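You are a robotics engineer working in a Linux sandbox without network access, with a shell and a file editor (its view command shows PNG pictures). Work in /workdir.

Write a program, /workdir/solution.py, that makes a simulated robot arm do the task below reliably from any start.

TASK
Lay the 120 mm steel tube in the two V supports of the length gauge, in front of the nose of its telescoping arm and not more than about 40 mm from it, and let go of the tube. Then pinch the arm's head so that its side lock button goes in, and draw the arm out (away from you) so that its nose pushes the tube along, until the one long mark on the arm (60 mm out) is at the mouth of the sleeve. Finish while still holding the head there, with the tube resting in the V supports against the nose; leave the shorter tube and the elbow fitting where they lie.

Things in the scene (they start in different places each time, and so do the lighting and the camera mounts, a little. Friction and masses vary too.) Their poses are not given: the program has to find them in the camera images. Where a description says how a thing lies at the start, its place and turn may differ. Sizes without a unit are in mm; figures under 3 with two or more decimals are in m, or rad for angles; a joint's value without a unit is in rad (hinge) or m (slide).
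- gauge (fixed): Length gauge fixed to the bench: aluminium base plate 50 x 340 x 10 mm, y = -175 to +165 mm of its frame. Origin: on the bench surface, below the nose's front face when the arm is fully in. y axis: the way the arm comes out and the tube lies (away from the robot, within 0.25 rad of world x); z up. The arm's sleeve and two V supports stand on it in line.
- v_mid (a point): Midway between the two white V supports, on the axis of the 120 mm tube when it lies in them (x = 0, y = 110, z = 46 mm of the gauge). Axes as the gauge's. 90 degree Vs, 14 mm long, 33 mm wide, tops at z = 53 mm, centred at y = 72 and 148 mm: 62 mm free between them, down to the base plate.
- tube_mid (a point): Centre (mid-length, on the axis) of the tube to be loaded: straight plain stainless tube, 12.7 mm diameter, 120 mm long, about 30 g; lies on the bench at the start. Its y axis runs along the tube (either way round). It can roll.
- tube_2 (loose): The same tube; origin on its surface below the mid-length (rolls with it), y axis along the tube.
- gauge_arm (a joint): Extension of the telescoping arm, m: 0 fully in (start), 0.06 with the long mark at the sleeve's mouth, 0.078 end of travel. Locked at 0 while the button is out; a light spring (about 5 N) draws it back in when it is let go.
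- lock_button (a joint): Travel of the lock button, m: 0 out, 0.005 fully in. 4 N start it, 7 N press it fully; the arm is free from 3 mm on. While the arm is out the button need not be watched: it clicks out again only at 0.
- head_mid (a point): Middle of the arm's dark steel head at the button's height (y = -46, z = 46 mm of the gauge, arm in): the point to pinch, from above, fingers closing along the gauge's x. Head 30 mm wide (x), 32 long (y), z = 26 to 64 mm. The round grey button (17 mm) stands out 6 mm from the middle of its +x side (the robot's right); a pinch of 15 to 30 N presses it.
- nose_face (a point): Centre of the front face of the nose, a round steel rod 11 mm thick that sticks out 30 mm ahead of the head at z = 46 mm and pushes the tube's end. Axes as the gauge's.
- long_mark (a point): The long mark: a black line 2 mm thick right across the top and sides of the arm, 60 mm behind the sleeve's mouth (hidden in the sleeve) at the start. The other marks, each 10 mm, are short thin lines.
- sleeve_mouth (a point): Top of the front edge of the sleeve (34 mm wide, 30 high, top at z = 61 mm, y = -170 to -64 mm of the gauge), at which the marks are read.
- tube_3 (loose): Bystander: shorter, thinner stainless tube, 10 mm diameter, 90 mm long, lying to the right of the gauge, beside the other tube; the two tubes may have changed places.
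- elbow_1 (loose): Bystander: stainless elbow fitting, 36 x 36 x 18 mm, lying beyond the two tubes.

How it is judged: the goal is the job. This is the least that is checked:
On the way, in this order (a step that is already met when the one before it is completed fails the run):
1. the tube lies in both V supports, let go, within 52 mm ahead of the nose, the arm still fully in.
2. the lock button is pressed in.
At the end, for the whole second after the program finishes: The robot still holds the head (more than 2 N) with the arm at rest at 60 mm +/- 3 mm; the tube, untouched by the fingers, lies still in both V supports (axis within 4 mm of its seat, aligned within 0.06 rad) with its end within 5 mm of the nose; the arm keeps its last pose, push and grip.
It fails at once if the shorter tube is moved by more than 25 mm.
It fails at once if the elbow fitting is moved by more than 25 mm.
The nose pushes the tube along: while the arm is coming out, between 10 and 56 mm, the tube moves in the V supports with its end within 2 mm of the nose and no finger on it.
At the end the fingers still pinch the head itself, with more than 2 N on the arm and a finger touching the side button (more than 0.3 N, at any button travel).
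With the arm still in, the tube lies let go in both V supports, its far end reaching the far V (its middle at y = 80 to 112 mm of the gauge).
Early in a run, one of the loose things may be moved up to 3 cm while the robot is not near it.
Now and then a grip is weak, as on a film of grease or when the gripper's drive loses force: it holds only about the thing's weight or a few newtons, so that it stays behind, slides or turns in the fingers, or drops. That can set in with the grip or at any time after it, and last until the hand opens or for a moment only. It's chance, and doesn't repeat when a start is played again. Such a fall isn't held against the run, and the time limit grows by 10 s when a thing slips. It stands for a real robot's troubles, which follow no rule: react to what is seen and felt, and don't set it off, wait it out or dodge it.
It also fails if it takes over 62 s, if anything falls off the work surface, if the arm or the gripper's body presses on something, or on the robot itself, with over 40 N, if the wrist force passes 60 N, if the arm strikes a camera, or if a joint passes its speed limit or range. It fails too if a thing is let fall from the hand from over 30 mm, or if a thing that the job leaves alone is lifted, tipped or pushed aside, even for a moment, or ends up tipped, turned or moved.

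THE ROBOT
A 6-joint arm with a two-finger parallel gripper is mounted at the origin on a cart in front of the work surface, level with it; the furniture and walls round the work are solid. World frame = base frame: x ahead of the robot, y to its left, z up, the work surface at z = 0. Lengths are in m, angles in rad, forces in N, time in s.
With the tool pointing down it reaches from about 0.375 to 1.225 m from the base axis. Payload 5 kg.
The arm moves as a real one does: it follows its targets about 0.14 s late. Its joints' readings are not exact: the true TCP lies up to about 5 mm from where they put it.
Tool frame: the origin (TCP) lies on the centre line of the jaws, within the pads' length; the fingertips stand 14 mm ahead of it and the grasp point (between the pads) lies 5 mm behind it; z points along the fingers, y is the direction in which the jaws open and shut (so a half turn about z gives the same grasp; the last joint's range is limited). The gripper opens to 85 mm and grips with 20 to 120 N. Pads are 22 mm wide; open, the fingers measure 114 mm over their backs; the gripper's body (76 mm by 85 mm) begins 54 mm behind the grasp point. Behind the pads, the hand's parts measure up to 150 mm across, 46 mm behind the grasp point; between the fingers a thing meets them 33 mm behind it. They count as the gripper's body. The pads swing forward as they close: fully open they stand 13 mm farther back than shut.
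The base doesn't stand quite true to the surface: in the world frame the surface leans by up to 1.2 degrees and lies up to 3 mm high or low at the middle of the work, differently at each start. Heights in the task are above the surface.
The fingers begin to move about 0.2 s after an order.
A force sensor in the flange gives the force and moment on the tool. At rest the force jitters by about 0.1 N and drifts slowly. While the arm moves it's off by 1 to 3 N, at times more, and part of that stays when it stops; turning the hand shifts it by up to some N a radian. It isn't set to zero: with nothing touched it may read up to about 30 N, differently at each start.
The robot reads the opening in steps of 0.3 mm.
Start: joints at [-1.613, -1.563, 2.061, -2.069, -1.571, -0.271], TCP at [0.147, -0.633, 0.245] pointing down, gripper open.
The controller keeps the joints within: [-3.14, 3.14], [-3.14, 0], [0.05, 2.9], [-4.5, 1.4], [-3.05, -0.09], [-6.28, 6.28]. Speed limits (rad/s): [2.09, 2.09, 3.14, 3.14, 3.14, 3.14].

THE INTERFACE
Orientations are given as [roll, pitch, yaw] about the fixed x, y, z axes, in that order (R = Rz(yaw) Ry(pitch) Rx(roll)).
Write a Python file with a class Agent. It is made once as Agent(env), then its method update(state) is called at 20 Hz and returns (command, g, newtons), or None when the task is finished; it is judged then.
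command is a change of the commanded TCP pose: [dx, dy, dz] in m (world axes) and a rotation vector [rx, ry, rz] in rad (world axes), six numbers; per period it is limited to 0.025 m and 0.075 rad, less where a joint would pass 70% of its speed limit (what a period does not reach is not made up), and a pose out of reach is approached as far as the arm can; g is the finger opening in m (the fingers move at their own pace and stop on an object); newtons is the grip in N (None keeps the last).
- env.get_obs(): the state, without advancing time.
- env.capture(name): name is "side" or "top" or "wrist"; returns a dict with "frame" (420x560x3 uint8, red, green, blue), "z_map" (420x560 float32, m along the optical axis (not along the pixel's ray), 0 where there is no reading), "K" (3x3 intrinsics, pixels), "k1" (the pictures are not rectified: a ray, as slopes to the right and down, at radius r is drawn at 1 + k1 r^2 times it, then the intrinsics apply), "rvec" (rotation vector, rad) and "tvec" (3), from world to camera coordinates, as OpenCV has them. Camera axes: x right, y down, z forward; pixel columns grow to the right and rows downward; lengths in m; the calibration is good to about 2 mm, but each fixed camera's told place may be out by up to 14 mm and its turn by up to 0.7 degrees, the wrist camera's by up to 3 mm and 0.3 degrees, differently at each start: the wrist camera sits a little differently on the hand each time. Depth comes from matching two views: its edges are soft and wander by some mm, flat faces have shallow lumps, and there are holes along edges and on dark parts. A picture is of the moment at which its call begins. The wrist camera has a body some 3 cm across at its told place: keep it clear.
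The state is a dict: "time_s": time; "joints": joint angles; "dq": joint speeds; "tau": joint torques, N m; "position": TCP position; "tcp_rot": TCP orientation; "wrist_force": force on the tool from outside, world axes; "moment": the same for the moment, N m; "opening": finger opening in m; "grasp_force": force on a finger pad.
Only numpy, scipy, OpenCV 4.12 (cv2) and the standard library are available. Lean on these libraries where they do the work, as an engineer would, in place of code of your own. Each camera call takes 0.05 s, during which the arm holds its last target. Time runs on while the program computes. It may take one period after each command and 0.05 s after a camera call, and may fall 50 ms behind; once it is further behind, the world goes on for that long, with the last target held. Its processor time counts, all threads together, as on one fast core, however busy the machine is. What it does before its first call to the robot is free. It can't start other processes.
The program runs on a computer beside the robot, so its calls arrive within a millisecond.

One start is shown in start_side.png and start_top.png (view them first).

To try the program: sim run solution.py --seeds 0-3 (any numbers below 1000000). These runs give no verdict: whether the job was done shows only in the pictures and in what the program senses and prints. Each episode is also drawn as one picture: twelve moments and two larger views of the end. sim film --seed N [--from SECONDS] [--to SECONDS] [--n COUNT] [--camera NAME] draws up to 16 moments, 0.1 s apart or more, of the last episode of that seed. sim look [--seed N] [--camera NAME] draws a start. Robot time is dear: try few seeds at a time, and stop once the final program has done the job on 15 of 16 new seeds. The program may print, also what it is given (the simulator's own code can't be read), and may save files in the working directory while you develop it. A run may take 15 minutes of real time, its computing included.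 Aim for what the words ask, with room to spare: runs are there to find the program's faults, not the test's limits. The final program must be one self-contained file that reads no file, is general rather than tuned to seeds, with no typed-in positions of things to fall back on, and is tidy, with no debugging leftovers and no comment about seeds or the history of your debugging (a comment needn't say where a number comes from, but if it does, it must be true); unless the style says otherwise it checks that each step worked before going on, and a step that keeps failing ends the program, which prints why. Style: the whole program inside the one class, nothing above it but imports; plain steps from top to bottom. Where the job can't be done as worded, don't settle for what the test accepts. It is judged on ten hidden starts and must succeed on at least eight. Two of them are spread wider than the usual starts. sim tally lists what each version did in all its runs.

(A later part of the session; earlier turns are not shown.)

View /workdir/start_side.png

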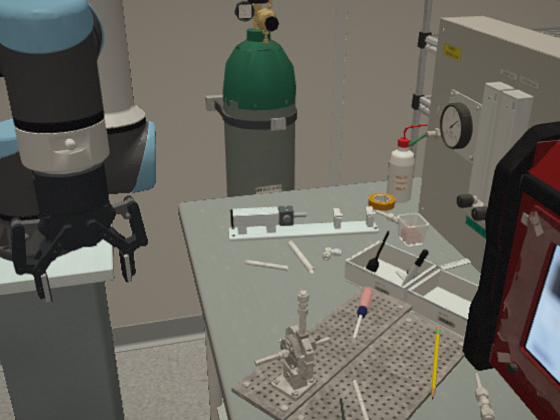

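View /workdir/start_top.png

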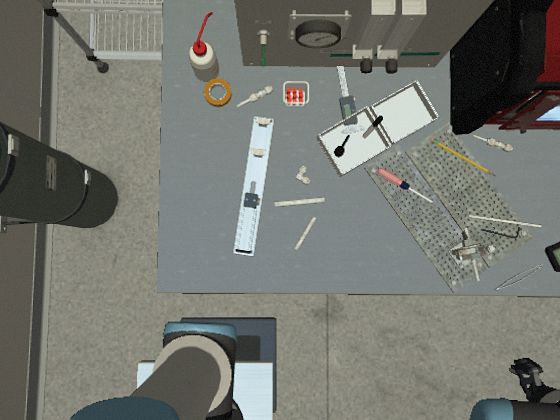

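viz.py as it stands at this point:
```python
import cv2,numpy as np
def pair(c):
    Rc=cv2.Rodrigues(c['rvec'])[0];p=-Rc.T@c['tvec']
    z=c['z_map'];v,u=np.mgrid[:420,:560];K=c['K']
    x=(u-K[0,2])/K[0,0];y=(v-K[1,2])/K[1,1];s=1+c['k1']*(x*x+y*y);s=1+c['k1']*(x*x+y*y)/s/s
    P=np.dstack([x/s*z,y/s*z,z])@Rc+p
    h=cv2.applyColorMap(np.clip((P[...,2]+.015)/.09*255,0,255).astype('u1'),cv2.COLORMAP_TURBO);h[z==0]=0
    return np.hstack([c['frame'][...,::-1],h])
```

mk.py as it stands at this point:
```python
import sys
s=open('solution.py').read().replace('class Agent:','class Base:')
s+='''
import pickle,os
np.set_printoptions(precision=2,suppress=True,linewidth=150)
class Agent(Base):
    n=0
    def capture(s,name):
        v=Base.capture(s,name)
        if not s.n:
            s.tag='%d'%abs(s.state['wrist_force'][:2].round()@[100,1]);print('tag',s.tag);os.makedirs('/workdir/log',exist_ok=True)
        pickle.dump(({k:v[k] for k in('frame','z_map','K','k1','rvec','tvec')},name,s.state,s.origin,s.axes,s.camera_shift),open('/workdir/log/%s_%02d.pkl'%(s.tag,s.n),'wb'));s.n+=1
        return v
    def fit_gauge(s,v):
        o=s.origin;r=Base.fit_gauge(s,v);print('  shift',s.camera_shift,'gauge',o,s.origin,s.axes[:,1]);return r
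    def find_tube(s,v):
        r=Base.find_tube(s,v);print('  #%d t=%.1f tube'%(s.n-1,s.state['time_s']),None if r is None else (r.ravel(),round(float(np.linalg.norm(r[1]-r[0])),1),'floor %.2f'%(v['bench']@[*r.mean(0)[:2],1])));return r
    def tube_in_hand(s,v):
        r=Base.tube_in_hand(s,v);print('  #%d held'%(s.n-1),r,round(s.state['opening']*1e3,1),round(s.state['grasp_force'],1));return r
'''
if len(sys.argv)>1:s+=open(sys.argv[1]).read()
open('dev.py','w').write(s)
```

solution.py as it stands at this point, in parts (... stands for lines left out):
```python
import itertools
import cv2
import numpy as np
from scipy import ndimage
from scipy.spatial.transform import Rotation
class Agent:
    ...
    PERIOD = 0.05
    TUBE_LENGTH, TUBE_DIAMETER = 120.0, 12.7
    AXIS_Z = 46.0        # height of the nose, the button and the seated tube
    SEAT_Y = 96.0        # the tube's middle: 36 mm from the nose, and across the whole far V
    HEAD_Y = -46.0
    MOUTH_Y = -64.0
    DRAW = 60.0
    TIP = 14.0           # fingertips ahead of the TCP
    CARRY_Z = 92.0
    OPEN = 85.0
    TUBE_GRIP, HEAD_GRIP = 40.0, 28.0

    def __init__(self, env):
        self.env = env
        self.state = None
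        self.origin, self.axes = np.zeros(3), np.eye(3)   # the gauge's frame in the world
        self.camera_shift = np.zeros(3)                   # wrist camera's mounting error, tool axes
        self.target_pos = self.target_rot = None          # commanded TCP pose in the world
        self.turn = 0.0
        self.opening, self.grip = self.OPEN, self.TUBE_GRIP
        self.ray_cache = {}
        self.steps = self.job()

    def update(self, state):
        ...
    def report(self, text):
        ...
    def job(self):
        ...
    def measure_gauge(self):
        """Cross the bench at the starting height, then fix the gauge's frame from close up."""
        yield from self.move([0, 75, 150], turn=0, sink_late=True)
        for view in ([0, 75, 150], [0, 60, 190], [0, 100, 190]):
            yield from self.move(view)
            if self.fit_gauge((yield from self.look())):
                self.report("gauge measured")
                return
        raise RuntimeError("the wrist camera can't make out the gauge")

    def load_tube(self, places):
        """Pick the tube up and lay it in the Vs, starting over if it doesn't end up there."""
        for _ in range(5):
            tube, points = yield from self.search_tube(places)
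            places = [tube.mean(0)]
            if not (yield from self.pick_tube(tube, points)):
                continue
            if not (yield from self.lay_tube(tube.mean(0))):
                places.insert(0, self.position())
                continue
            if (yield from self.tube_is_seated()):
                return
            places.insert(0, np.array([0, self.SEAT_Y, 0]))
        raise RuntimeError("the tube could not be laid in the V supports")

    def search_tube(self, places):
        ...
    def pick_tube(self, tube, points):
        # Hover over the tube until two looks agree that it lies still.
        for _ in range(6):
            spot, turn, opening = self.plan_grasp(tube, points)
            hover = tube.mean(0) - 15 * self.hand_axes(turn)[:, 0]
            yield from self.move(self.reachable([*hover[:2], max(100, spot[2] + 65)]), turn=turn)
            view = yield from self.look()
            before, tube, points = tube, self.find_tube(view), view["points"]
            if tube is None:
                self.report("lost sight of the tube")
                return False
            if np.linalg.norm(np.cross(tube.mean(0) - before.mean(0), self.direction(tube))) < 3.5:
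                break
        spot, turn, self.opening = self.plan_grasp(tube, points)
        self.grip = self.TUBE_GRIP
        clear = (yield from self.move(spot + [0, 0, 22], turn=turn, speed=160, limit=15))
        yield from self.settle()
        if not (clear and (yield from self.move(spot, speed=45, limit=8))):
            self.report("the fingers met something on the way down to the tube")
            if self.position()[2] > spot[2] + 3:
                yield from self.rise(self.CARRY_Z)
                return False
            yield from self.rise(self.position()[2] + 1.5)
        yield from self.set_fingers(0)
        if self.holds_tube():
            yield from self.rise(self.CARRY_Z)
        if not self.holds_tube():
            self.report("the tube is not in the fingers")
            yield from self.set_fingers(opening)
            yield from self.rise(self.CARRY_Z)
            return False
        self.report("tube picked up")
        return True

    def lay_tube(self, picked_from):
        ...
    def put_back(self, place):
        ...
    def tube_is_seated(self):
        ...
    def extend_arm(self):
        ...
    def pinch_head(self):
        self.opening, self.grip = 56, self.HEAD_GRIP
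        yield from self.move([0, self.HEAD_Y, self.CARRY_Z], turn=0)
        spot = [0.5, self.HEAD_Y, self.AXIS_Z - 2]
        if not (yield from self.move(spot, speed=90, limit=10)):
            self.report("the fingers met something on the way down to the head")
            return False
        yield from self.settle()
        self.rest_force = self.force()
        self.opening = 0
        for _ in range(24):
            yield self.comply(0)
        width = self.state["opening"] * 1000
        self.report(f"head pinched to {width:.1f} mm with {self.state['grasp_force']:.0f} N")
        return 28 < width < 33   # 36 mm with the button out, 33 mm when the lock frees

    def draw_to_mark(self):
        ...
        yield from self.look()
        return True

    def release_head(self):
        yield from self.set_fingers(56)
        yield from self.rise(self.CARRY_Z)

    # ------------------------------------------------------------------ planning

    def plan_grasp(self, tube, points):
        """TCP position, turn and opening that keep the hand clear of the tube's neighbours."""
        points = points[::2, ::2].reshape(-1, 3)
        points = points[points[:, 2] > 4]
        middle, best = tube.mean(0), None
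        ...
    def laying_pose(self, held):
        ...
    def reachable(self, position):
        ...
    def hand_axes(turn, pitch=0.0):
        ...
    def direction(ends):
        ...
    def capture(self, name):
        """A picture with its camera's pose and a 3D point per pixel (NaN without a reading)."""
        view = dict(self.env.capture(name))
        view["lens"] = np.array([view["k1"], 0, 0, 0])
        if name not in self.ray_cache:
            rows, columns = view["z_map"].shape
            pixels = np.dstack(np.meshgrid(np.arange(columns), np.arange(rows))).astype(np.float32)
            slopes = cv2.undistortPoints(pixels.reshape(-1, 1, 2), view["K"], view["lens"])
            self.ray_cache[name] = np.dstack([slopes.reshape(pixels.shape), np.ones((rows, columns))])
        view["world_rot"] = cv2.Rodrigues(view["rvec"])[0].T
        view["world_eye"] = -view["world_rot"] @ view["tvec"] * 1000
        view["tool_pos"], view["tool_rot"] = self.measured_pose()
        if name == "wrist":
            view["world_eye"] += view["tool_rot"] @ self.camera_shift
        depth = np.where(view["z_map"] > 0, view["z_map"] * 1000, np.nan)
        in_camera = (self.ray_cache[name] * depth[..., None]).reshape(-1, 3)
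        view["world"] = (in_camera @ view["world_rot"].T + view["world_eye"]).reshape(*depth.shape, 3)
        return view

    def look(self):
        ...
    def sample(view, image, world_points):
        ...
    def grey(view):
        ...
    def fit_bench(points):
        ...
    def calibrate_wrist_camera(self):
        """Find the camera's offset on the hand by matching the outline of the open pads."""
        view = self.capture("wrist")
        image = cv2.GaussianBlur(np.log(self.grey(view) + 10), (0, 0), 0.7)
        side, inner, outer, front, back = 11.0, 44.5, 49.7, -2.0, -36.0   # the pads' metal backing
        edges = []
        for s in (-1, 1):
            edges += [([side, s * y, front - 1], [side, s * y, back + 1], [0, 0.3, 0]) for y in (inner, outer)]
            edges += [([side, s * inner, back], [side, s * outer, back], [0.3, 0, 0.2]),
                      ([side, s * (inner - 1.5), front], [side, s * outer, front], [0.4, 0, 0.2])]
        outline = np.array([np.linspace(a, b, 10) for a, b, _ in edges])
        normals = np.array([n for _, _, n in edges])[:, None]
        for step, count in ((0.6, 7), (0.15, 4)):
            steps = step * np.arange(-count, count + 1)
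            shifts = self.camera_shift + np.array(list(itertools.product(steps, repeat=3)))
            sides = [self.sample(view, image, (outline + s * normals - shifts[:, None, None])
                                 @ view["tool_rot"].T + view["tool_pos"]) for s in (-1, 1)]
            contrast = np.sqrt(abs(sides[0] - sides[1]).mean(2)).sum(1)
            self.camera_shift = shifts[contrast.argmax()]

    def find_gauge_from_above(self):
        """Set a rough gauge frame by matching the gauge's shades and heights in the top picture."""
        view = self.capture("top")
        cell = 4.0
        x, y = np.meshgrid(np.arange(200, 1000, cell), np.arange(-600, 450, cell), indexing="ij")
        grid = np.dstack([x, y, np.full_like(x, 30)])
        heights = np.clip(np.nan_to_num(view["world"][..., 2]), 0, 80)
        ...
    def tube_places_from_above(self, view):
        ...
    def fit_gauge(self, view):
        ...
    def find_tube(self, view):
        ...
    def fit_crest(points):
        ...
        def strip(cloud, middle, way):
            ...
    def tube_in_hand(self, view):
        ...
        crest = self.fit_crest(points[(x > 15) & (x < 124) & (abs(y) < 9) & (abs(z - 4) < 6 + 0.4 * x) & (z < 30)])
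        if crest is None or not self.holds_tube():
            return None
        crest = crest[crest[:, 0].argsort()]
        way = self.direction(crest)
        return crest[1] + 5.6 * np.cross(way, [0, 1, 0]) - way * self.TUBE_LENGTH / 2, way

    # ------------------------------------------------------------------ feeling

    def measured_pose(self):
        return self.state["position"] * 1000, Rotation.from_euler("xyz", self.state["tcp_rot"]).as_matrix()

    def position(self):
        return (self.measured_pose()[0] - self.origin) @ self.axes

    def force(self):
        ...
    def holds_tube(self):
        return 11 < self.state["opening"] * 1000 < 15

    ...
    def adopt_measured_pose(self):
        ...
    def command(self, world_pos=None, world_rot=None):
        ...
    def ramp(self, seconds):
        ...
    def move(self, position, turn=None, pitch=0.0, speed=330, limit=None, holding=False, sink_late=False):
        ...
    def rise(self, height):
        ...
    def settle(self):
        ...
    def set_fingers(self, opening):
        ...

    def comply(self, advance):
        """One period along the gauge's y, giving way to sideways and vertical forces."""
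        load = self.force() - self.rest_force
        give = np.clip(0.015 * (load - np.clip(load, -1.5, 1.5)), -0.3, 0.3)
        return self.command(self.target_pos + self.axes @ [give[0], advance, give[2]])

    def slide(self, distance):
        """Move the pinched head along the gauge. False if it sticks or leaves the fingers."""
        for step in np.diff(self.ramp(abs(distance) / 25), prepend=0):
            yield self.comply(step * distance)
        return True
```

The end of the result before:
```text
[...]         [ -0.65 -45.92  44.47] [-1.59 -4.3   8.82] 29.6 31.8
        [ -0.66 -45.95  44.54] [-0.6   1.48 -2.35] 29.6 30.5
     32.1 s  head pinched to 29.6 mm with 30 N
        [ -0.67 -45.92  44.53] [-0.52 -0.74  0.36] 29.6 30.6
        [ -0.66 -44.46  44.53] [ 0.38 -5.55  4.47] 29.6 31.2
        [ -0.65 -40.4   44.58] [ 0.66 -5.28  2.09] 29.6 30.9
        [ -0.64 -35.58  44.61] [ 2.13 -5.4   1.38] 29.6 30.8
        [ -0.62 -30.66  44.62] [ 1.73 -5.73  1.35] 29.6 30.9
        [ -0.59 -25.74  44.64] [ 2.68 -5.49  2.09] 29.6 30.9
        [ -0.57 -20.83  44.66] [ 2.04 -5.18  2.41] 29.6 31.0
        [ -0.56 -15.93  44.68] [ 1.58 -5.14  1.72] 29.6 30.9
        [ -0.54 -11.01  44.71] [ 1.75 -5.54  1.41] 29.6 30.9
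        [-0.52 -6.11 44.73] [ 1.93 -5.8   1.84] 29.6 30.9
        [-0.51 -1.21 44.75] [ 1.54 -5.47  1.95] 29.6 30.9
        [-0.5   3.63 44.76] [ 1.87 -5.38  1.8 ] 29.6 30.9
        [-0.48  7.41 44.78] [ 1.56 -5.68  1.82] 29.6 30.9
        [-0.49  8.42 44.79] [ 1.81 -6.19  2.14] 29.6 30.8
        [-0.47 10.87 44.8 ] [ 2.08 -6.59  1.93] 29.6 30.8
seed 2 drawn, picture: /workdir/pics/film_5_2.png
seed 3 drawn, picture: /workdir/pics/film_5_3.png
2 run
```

```bash
cd /workdir; ls log; python3 -c "
from viz import *;import pickle
L=lambda n:pickle.load(open(f'log/{n}.pkl','rb'))[0]
cv2.imwrite('m.png',np.vstack([pair(L(n)) for n in ('106_02','800_03','800_10','800_11')]))
f=lambda n:L(n)['frame'][...,::-1]
cv2.imwrite('m2.png',np.vstack([pair(L('800_12')),pair(L('800_15')),np.hstack([f('800_13'),f('800_14')]),np.hstack([f('800_16'),f('800_17')])]))"
```

View /workdir/m.png

View /workdir/m2.png

```text
106_00.pkl
106_01.pkl
106_02.pkl
106_03.pkl
106_04.pkl
800_00.pkl
800_01.pkl
800_02.pkl
800_03.pkl
800_04.pkl
800_05.pkl
800_06.pkl
800_07.pkl
800_08.pkl
800_09.pkl
800_10.pkl
800_11.pkl
800_12.pkl
800_13.pkl
800_14.pkl
800_15.pkl
800_16.pkl
800_17.pkl
```

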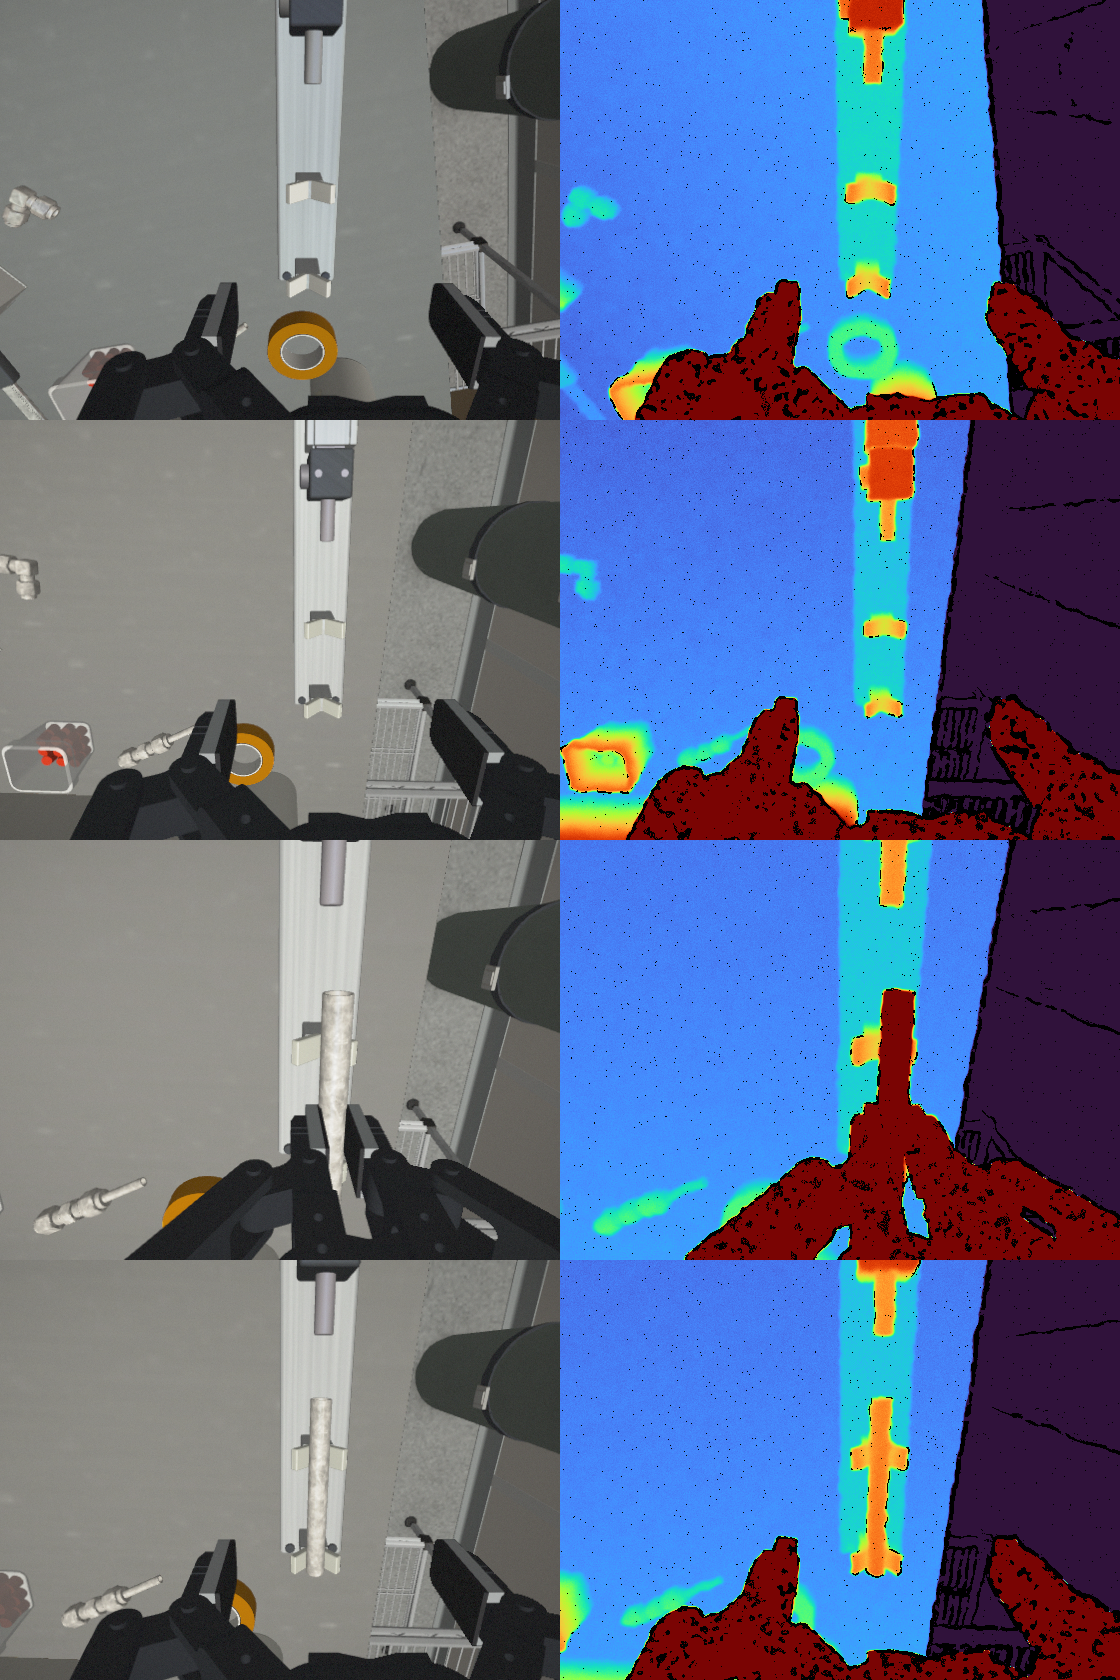

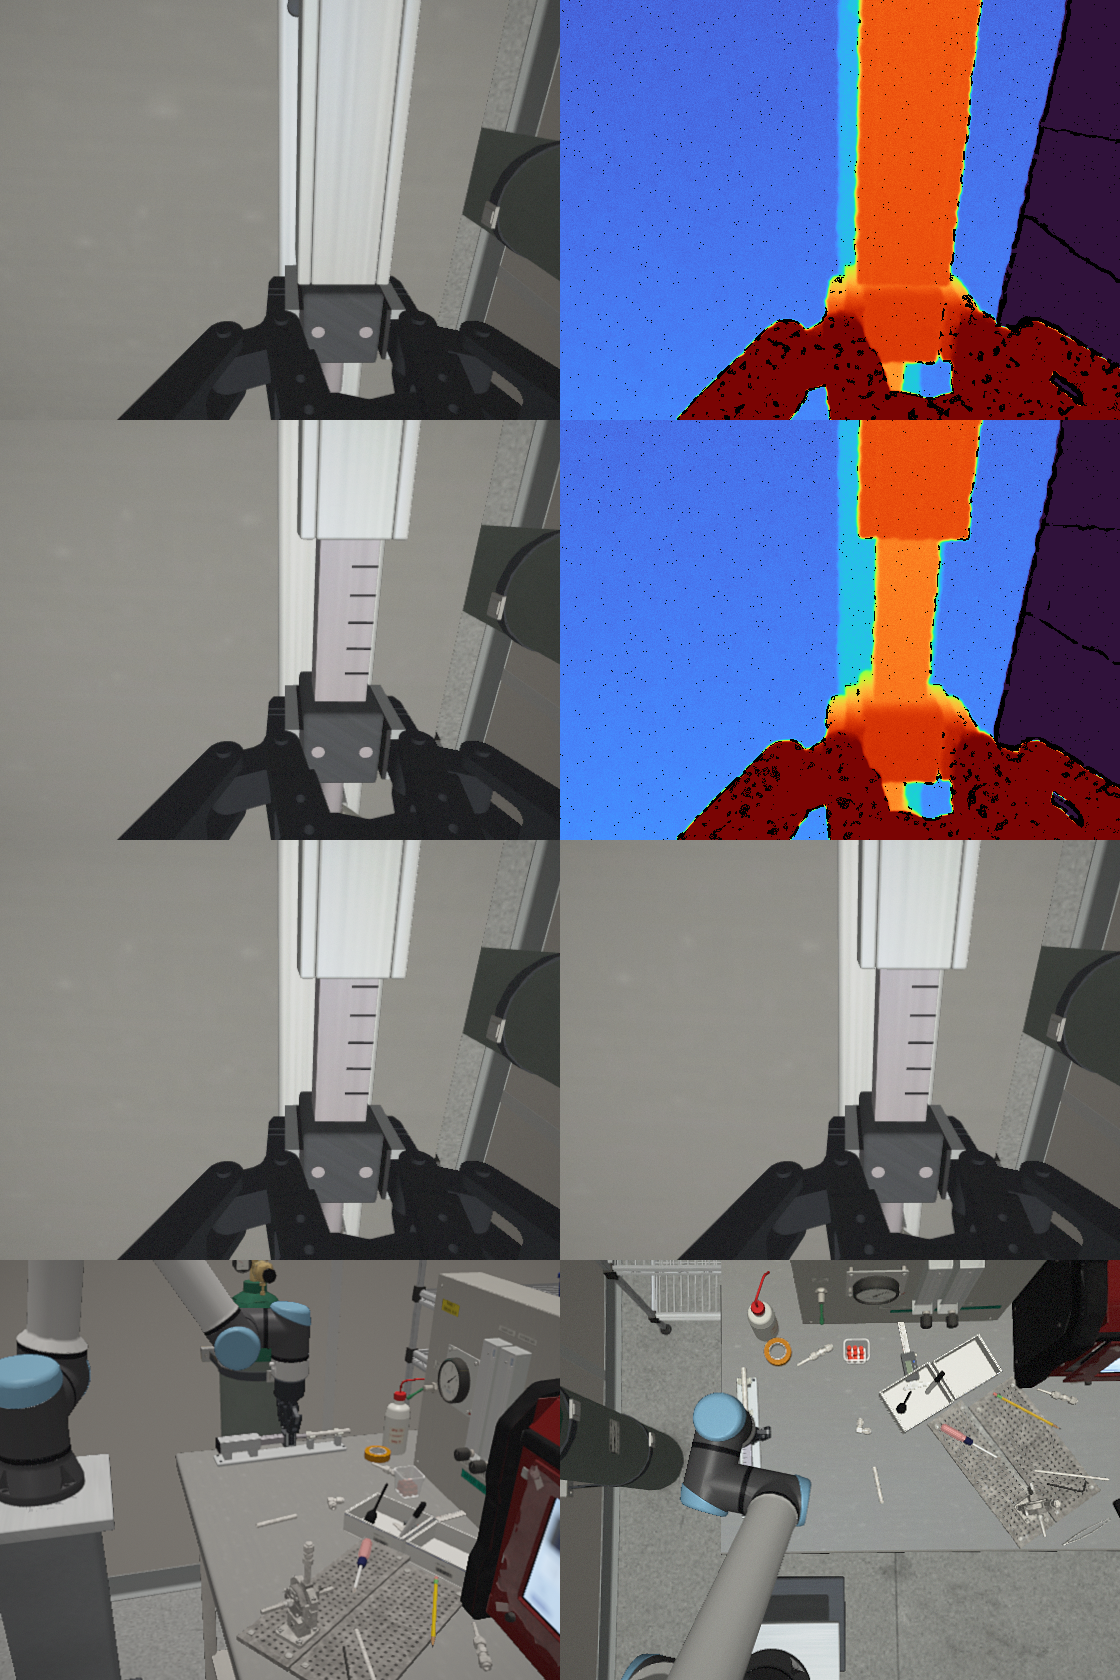

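```bash
cd /workdir; cat > off.py <<'E'
import pickle,numpy as np,cv2
from solution import Agent
np.set_printoptions(precision=2,suppress=True,linewidth=150)
class Env:
    def capture(s,n):return s.c
def load(n,frame=None):
    e=Env();a=Agent(e)
    e.c,name,a.state,a.origin,a.axes,a.camera_shift,*r=pickle.load(open(f'log/{n}.pkl','rb'))
    if r:a.depth_scale=r[0]
    if frame:a.origin,a.axes=frame
    a.adopt_measured_pose()
    if name!='wrist':return a,a.capture(name)
    g=a.look()
    try:
        while 1:next(g)
    except StopIteration as x:return a,x.value
E
python3 -c "
from off import *
for t,ns in(('800',range(2,16)),('106',(2,3,4))):
  a,_=load(t+'_04');fr=a.origin,a.axes
  for n in ns:
    a,v=load(f'{t}_{n:02d}',fr);p=a.position()
    pts=np.array([[11,s*47,z] for s in(-1,1) for z in np.linspace(-8,-30,20)])@v['tool_rot'].T+v['tool_pos']
    d=a.sample(v,v['z_map']*1000,pts)/((pts-v['world_eye'])@v['world_rot'])[:,2]
    print(t,n,p,v['bench']*[1e3,1e3,1],'under cam %.2f'%(v['bench']@[p[0]+20,p[1]-30,1]),np.median(d).round(4))
"
```

```text
800 2 [ 11.83  81.69 150.64] [ 0.32 -0.    0.28] under cam 0.29 0.9944
800 3 [ 11.47  67.54 190.87] [ 0. -0. -0.] under cam -0.00 0.9934
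800 4 [  0.01  74.94 150.03] [0.13 0.09 0.29] under cam 0.30 0.9956
800 5 [ -0.01  79.92 115.09] [0.25 0.08 0.49] under cam 0.50 0.9928
800 6 [ -0.  50. 150.] [-2.54 -3.76  0.25] under cam 0.13 0.9944
800 7 [ 307.13 -179.89  159.99] [-2.97  0.92 -0.34] under cam -1.50 0.994
800 8 [ 314.74 -195.62  100.01] [-2.2  -2.14 -0.72] under cam -0.98 0.9927
800 9 [ 300.68 -196.08   91.93] [-2.32 -2.41 -0.73] under cam -0.93 2.0296
800 10 [-0.87 97.31 92.73] [-0.12  0.23  0.75] under cam 0.77 5.728
800 11 [ -0.    95.03 124.97] [-0.07  0.29  0.55] under cam 0.57 0.9943
800 12 [ -0.66 -45.96  44.56] [-0.16 -0.67  0.43] under cam 0.48 1.7532
800 13 [-0.48  7.41 44.78] [-0.06  0.02  0.77] under cam 0.76 2.585
800 14 [-0.48 10.35 44.8 ] [ 0.56 -0.81  0.7 ] under cam 0.72 2.4103
800 15 [-0.46 13.34 44.82] [-0.09 -0.12  0.78] under cam 0.78 1.736
106 2 [  0.06  74.96 150.01] [-16.37  -2.66   3.14] under cam 2.70 0.9848
106 3 [ -0.    60.06 189.97] [-16.43  -2.71   3.19] under cam 2.78 0.9842
106 4 [  0.02  99.82 189.96] [-16.1   -2.46   3.38] under cam 2.89 0.9856
```

```bash
cd /workdir; cat > ed.py <<'E'
def edit(*pairs):
    s=open('solution.py').read()
    for a,b in pairs:
        if isinstance(a,tuple):
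            i=s.index(a[0]);j=s.index(a[1],i) if a[1] else len(s);s=s[:i]+b+s[j:]
        else:
            assert s.count(a)==1,a;s=s.replace(a,b)
    open('solution.py','w').write(s)
E
cat > e1.py <<'E'
from ed import edit
edit(
("        self.target_pos = self.target_rot = None ","        self.depth_scale = 1.0                            # wrist depth reading over true depth\n        self.target_pos = self.target_rot = None "),
(("        yield from self.move([0, 75, 150], turn=0, sink","    def load_tube"),'''        yield from self.move([0, 35, 190], turn=0, sink_late=True)
        for y in (35, 0, 70):
            yield from self.move([0, y, 190])
            if self.fit_gauge((yield from self.look())):
                self.report("gauge measured")
                return
        raise RuntimeError("the wrist camera can't make out the gauge")

'''),
('''        if name == "wrist":
            view["world_eye"] += view["tool_rot"] @ self.camera_shift
        depth = np.where(view["z_map"] > 0, view["z_map"] * 1000, np.nan)
''','''        depth = np.where(view["z_map"] > 0, view["z_map"] * 1000, np.nan)
        if name == "wrist":
            view["world_eye"] += view["tool_rot"] @ self.camera_shift
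            depth /= self.depth_scale
'''),
("11.0, 44.5, 49.7, -2.0, -36.0","11.0, 43.95, 49.1, -3.2, -36.8"),
('''Find the camera's offset on the hand by matching the outline of the open pads.''','''Find the camera's offset on the hand and its depth scale from the look of the open pads.'''),
('''            self.camera_shift = shifts[contrast.argmax()]
''','''            self.camera_shift = shifts[contrast.argmax()]
        faces = np.array([[side, s * (inner + outer) / 2, z] for s in (-1, 1) for z in range(-31, -8)])
        faces = (faces - self.camera_shift) @ view["tool_rot"].T + view["tool_pos"]
        true_depth = (faces - view["world_eye"]) @ view["world_rot"][:, 2]
        ratios = self.sample(view, view["z_map"] * 1000, faces) / true_depth
        ratios = ratios[abs(ratios - 1) < 0.03]
        if len(ratios) > 10:
            self.depth_scale = np.median(ratios)
'''),
(("        spot, turn, self.opening = self.plan_grasp","        yield from self.set_fingers(0)"),'''        spot, turn, opening = self.plan_grasp(tube, points)
        spot[2] += view["bench"] @ [*spot[:2], 1]
        self.opening, self.grip = opening, self.TUBE_GRIP
        if (yield from self.move(spot + [0, 0, 20], turn, speed=160, limit=15)):
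            if (yield from self.move(spot + [0, 0, 3], speed=50, limit=8)):
                yield from self.move(spot, speed=10, limit=5)
        yield from self.settle()
        if self.position()[2] > spot[2] + 3:
            self.report("the fingers met something on the way down to the tube")
            yield from self.rise(self.CARRY_Z)
            return False
'''),
(("        width = self.state[\"opening\"] * 1000\n        self.report(f\"head","    # ------------------------------------------------------------------ planning"),'''        if not self.holds_head():
            self.report("the pinch did not press the button in")
            return False
        self.report(f"head pinched with {self.state['grasp_force']:.0f} N, button in")
        return True

    def draw_to_mark(self):
        """Draw the arm out, then edge on until the long mark shows at the mouth and stays there."""
        step, previous = self.DRAW, 0.0
        for _ in range(10):
            if not (yield from self.slide(step)):
                self.report("the arm stuck, or the grip on its head gave way")
                return False
            extension, mark_showing = self.read_arm((yield from self.look()))
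            if abs(self.position()[1] - self.HEAD_Y - extension) > 6:
                self.report("the head has slid in the fingers")
                return False
            at_mark = abs(extension - self.DRAW) < 1.8 and (mark_showing > 0.3 or extension > self.DRAW + 0.8)
            if at_mark and abs(extension - previous) < 0.15:
                self.report(f"arm {extension:.1f} mm out, {mark_showing:.1f} mm of the long mark showing")
                return True
            step, previous = 0 if at_mark else self.DRAW - extension, extension
            if not at_mark and step > -1:
                step = max(step, 0.5)
        self.report("the arm won't stay at the long mark")
        return False

    def release_head(self):
        """Ease the arm back in if it is still held, and let go."""
        extension, _ = self.read_arm((yield from self.look()))
        extension = min(extension, self.position()[1] - self.HEAD_Y)
        if extension > 2:
            yield from self.slide(2 - extension, speed=45)
        yield from self.set_fingers(56)
        yield from self.rise(self.CARRY_Z)

'''),
('''    # ------------------------------------------------------------------ feeling
''','''    def read_arm(self, view):
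        """How far the arm is out, and how much of the long mark shows at the sleeve's mouth."""
        cell, arm_top = 0.1, 55.0
        x, y = np.meshgrid(np.linspace(2, 7, 11), np.arange(self.MOUTH_Y - 8, 16, cell))   # no short marks here
        strip = np.dstack([x, y, np.full_like(x, arm_top)])
        shade, y = self.sample(view, self.grey(view), strip @ self.axes.T + self.origin).mean(1), y[:, 0]
        # The head is the first long dark stretch; the closing wipes out thin lines.
        plain = ndimage.grey_closing(shade, int(4 / cell))
        drop = np.log(plain[:-20] + 10) - np.log(plain[20:] + 10)
        first = np.argmax(drop > 0.6 * drop.max())
        edge = plain[first:first + 35]
        head_back = y[first + np.argmax(edge < (edge[0] + edge[-1]) / 2)]
        near_mouth = abs(y - self.MOUTH_Y) < 4
        darkness = 1 - shade[near_mouth] / np.maximum(plain[near_mouth], 1)
        return head_back - (self.HEAD_Y - 16), darkness[darkness > 0.06].sum() * cell / 0.8

    # ------------------------------------------------------------------ feeling
'''),
('''        return 11 < self.state["opening"] * 1000 < 15
''','''        return 9.6 < self.state["opening"] * 1000 < 14.5   # squeezed pads read about 1.5 mm narrow

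    def holds_head(self):
        return 27 < self.state["opening"] * 1000 < 32 and self.state["grasp_force"] > 12
'''),
("np.clip(0.015 * (load","np.clip([0.008, 0, 0.003] * (load"),
(("    def slide(self",None),'''    def slide(self, distance, speed=25):
        """Move the pinched head along the gauge. False if it sticks or the grip gives way."""
        for share in np.diff(self.ramp(abs(distance) / speed), prepend=0):
            if not self.holds_head() or (self.rest_force - self.force())[1] * np.sign(distance) > 18:
                return False
            yield self.comply(share * distance)
        for _ in range(4):
            yield self.comply(0)
        return self.holds_head()
'''),
("40.0, 28.0","40.0, 25.0"),
)
E
python3 e1.py
sed -i 's/s.axes,s.camera_shift),open/s.axes,s.camera_shift,s.depth_scale),open/; s/s.camera_shift,.gauge./s.camera_shift,round(s.depth_scale,4),"gauge"/' mk.py
cat > x2.txt <<'E'
    def read_arm(s,v):
        r=Base.read_arm(s,v);P=(v['world']-s.origin)@s.axes
        m=(abs(P[...,0])<6)&(abs(P[...,1]+35)<15);k=(abs(P[...,0])<6)&(abs(P[...,1]+80)<8)
        print('  #%d arm'%(s.n-1),np.array(r),s.position(),s.force()-s.rest_force,'top %.1f %.1f'%(np.median(P[m][:,2]),np.median(P[k][:,2])),round(s.state['opening']*1e3,1));return r
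    pk=0
    def update(s,st):
        r=Base.update(s,st)
        f=st['wrist_force'];s.h=getattr(s,'h',[])[-8:]+[f];d=f-s.h[0]
        if np.linalg.norm(d)>12:print('  F',round(st['time_s'],2),d@s.axes,s.position())
        return r
E
python3 mk.py x2.txt; rm log/*; sim run dev.py --seeds 0-3
```

```text
seed 0: ran (25.3 s, 0.1 s of it while the program computed)
  peaks (forces smoothed over 0.04 s; joint_speed as a share of its limit): {'wrist_N': 21.72, 'joint_speed': 0.49}
  printed:
    tag 816
      shift [ 0.  -1.8  0.6] 1.0022 gauge [544.  44.   0.] [532.11  43.11   4.12] [ 0.97 -0.24 -0.  ]
      3.4 s  gauge measured
      #3 t=5.6 tube (array([563.92, -69.66,   6.27, 454.55, -27.06,   6.21]), 117.4, 'floor -2.48')
      #4 t=7.3 tube (array([564.08, -68.93,   6.39, 453.82, -25.4 ,   6.27]), 118.5, 'floor -2.57')
     10.8 s  tube picked up
      #5 held (array([ 0.63, -0.42, 11.2 ]), array([ 1.  , -0.  ,  0.01])) 10.7 43.4
      #6 held (array([ 0.7 , -0.43, 11.15]), array([ 1.  , -0.  ,  0.01])) 10.7 43.4
      F 15.55 [-2.28 -3.22 11.78] [-0.59 97.09 57.37]
      F 15.95 [  2.03   3.73 -11.59] [-0.53 96.94 57.51]
      #7 t=17.1 tube (array([  0.04,  36.82,  45.71,   0.26, 154.44,  45.87]), 117.6, 'floor 0.28')
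     17.1 s  tube let go 35.6 mm from the nose, 0.3 mm off its seat
      F 19.45 [-22.42  -5.1   11.25] [ -0.06 -45.67  44.3 ]
      F 19.5 [-17.1   -4.53  11.64] [ -0.2  -45.75  44.3 ]
      F 19.55 [-16.08  -4.65  11.22] [ -0.26 -45.79  44.3 ]
      F 19.6 [-15.56  -4.28  11.02] [ -0.31 -45.81  44.32]
      F 19.65 [-14.    -4.29  10.73] [ -0.35 -45.82  44.33]
      F 19.7 [-12.64  -4.11  10.24] [ -0.4  -45.84  44.34]
      F 19.75 [-11.05  -4.43  10.14] [ -0.44 -45.85  44.35]
      F 19.8 [-15.67  -3.01   5.74] [ -0.48 -45.87  44.36]
      F 19.85 [13.71  0.48 -1.98] [ -0.51 -45.88  44.37]
     20.2 s  head pinched with 24 N, button in
      #8 arm [59.    0.18] [-0.67 13.58 44.76] [-0.4  -6.39  3.22] top 54.5 61.0 29.9
      #9 arm [59.9   1.04] [-0.65 14.53 44.77] [-0.65 -6.38  2.98] top 54.5 61.0 29.9
      #10 arm [60.    1.07] [-0.66 14.57 44.77] [-0.48 -5.97  2.19] top 54.5 61.1 29.9
     23.9 s  arm 60.0 mm out, 1.1 mm of the long mark showing
     23.9 s  done: the long mark is at the sleeve's mouth
seed 1: ran (13.96 s, 0.16 s of it while the program computed)
  peaks (forces smoothed over 0.04 s; joint_speed as a share of its limit): {'wrist_N': 1.75, 'joint_speed': 0.44}
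  printed:
    tag 185
      shift [-0.45  1.2   0.3 ] 1.0038 gauge [536. -92.   0.] [ 543.04 -105.92   -0.93] [ 0.97  0.22 -0.02]
      3.1 s  gauge measured
      #3 t=4.8 tube None
      #4 t=6.1 tube None
      #6 t=7.4 tube None
      #7 t=9.1 tube None
      #8 t=10.3 tube None
      #9 t=11.5 tube None
      #10 t=12.6 tube None
     12.6 s  stopped: the 120 mm tube is nowhere to be seen
seed 2: ran (24.37 s, 0.12 s of it while the program computed)
  peaks (forces smoothed over 0.04 s; joint_speed as a share of its limit): {'wrist_N': 14.45, 'joint_speed': 0.47}
  printed:
    tag 106
      shift [ 0.75 -1.05 -0.15] 0.9968 gauge [584.  32.   0.] [566.65  31.68   1.76] [ 0.98 -0.21 -0.  ]
      3.4 s  gauge measured
      #3 t=5.4 tube (array([420.33,  -8.97,   6.13, 338.41, -91.84,   6.06]), 116.5, 'floor 0.59')
      #4 t=6.8 tube (array([420.6 ,  -8.16,   6.17, 338.41, -90.9 ,   6.23]), 116.6, 'floor 0.42')
     10.3 s  tube picked up
      #5 held (array([-0.25, -0.55,  9.32]), array([1.  , 0.01, 0.  ])) 11.0 40.5
      #6 held (array([-0.26, -0.23,  9.32]), array([1.  , 0.  , 0.01])) 11.0 40.5
      #7 t=16.1 tube (array([ -0.52, 154.6 ,  45.82,  -0.34,  35.81,  45.57]), 118.8, 'floor 0.23')
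     16.1 s  tube let go 35.2 mm from the nose, 0.6 mm off its seat
      F 18.52 [-11.58  -4.35  10.61] [  0.42 -45.74  44.24]
      F 18.57 [-6.48 -4.51 10.72] [  0.32 -45.76  44.27]
      F 18.62 [-5.46 -4.49 10.04] [  0.3  -45.8   44.28]
     19.3 s  head pinched with 24 N, button in
      #8 arm [58.8   0.15] [-0.1  13.58 44.76] [-2.17 -6.11  3.63] top 54.1 60.6 29.9
      #9 arm [59.9   1.11] [-0.11 14.7  44.77] [-1.68 -6.27  3.07] top 54.1 60.6 29.9
      #10 arm [60.    1.16] [-0.11 14.76 44.78] [-1.67 -5.83  2.64] top 54.1 60.6 29.9
     23.0 s  arm 60.0 mm out, 1.2 mm of the long mark showing
     23.0 s  done: the long mark is at the sleeve's mouth
seed 3: ran (25.02 s, 0.12 s of it while the program computed)
  peaks (forces smoothed over 0.04 s; joint_speed as a share of its limit): {'wrist_N': 22.77, 'joint_speed': 0.45}
  printed:
    tag 800
      shift [-1.8 -0.9  0.9] 1.0051 gauge [572.  40.   0.] [567.71  51.18  -0.94] [1.   0.04 0.02]
      3.4 s  gauge measured
      #3 t=5.3 tube (array([ 358.9 , -190.1 ,    6.17,  241.44, -201.75,    6.26]), 118.0, 'floor -1.44')
      #4 t=7.3 tube (array([ 359.81, -189.69,    6.29,  241.82, -201.26,    6.12]), 118.6, 'floor -1.33')
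     10.8 s  tube picked up
      #5 held (array([ 1.49, -0.5 ,  8.95]), array([1., 0., 0.])) 11.0 40.4
      #6 held (array([ 1.29, -0.51,  9.08]), array([ 1.,  0., -0.])) 11.0 40.4
      F 15.18 [ 1.12 -3.7  11.63] [-0.35 97.49 55.27]
      F 15.57 [ -0.81   4.02 -11.55] [-0.41 97.33 55.43]
      #7 t=16.8 tube (array([  0.24,  37.05,  45.78,   0.35, 154.25,  45.82]), 117.2, 'floor 0.36')
     16.8 s  tube let go 35.7 mm from the nose, 0.4 mm off its seat
      F 19.18 [-17.81  -5.45  19.87] [  0.18 -45.67  44.26]
      F 19.23 [-12.96  -4.52  16.02] [  0.04 -45.69  44.31]
      F 19.27 [-12.42  -4.36  15.47] [ -0.01 -45.73  44.32]
      F 19.32 [-11.35  -4.29  14.57] [ -0.09 -45.77  44.34]
      F 19.38 [-10.61  -4.21  13.96] [ -0.11 -45.8   44.35]
      F 19.43 [-9.62 -4.85 13.13] [ -0.14 -45.84  44.36]
      F 19.48 [-8.3  -4.19 12.24] [ -0.18 -45.88  44.38]
      F 19.52 [-13.06  -1.17   5.14] [ -0.21 -45.9   44.39]
      F 19.57 [ 10.87   2.8  -11.49] [ -0.24 -45.9   44.41]
      F 19.68 [ 6.89  2.94 -9.45] [ -0.28 -45.9   44.44]
      F 19.77 [ 6.46  3.6  -9.53] [ -0.32 -45.91  44.46]
     20.0 s  head pinched with 24 N, button in
      #8 arm [60.6   0.18] [-0.31 13.61 44.77] [ 0.66 -5.65  3.07] top 54.5 61.1 29.6
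      #9 arm [61.   0.5] [-0.31 14.07 44.77] [ 0.8  -5.58  2.68] top 54.6 61.1 29.6
      #10 arm [61.1   0.51] [-0.31 14.09 44.77] [ 0.7  -5.45  2.19] top 54.6 61.1 29.6
     23.7 s  arm 61.1 mm out, 0.5 mm of the long mark showing
     23.7 s  done: the long mark is at the sleeve's mouth
seed 0 drawn, picture: /workdir/pics/film_9_0.png
seed 1 drawn, picture: /workdir/pics/film_9_1.png
seed 2 drawn, picture: /workdir/pics/film_9_2.png
seed 3 drawn, picture: /workdir/pics/film_9_3.png
4 run
```

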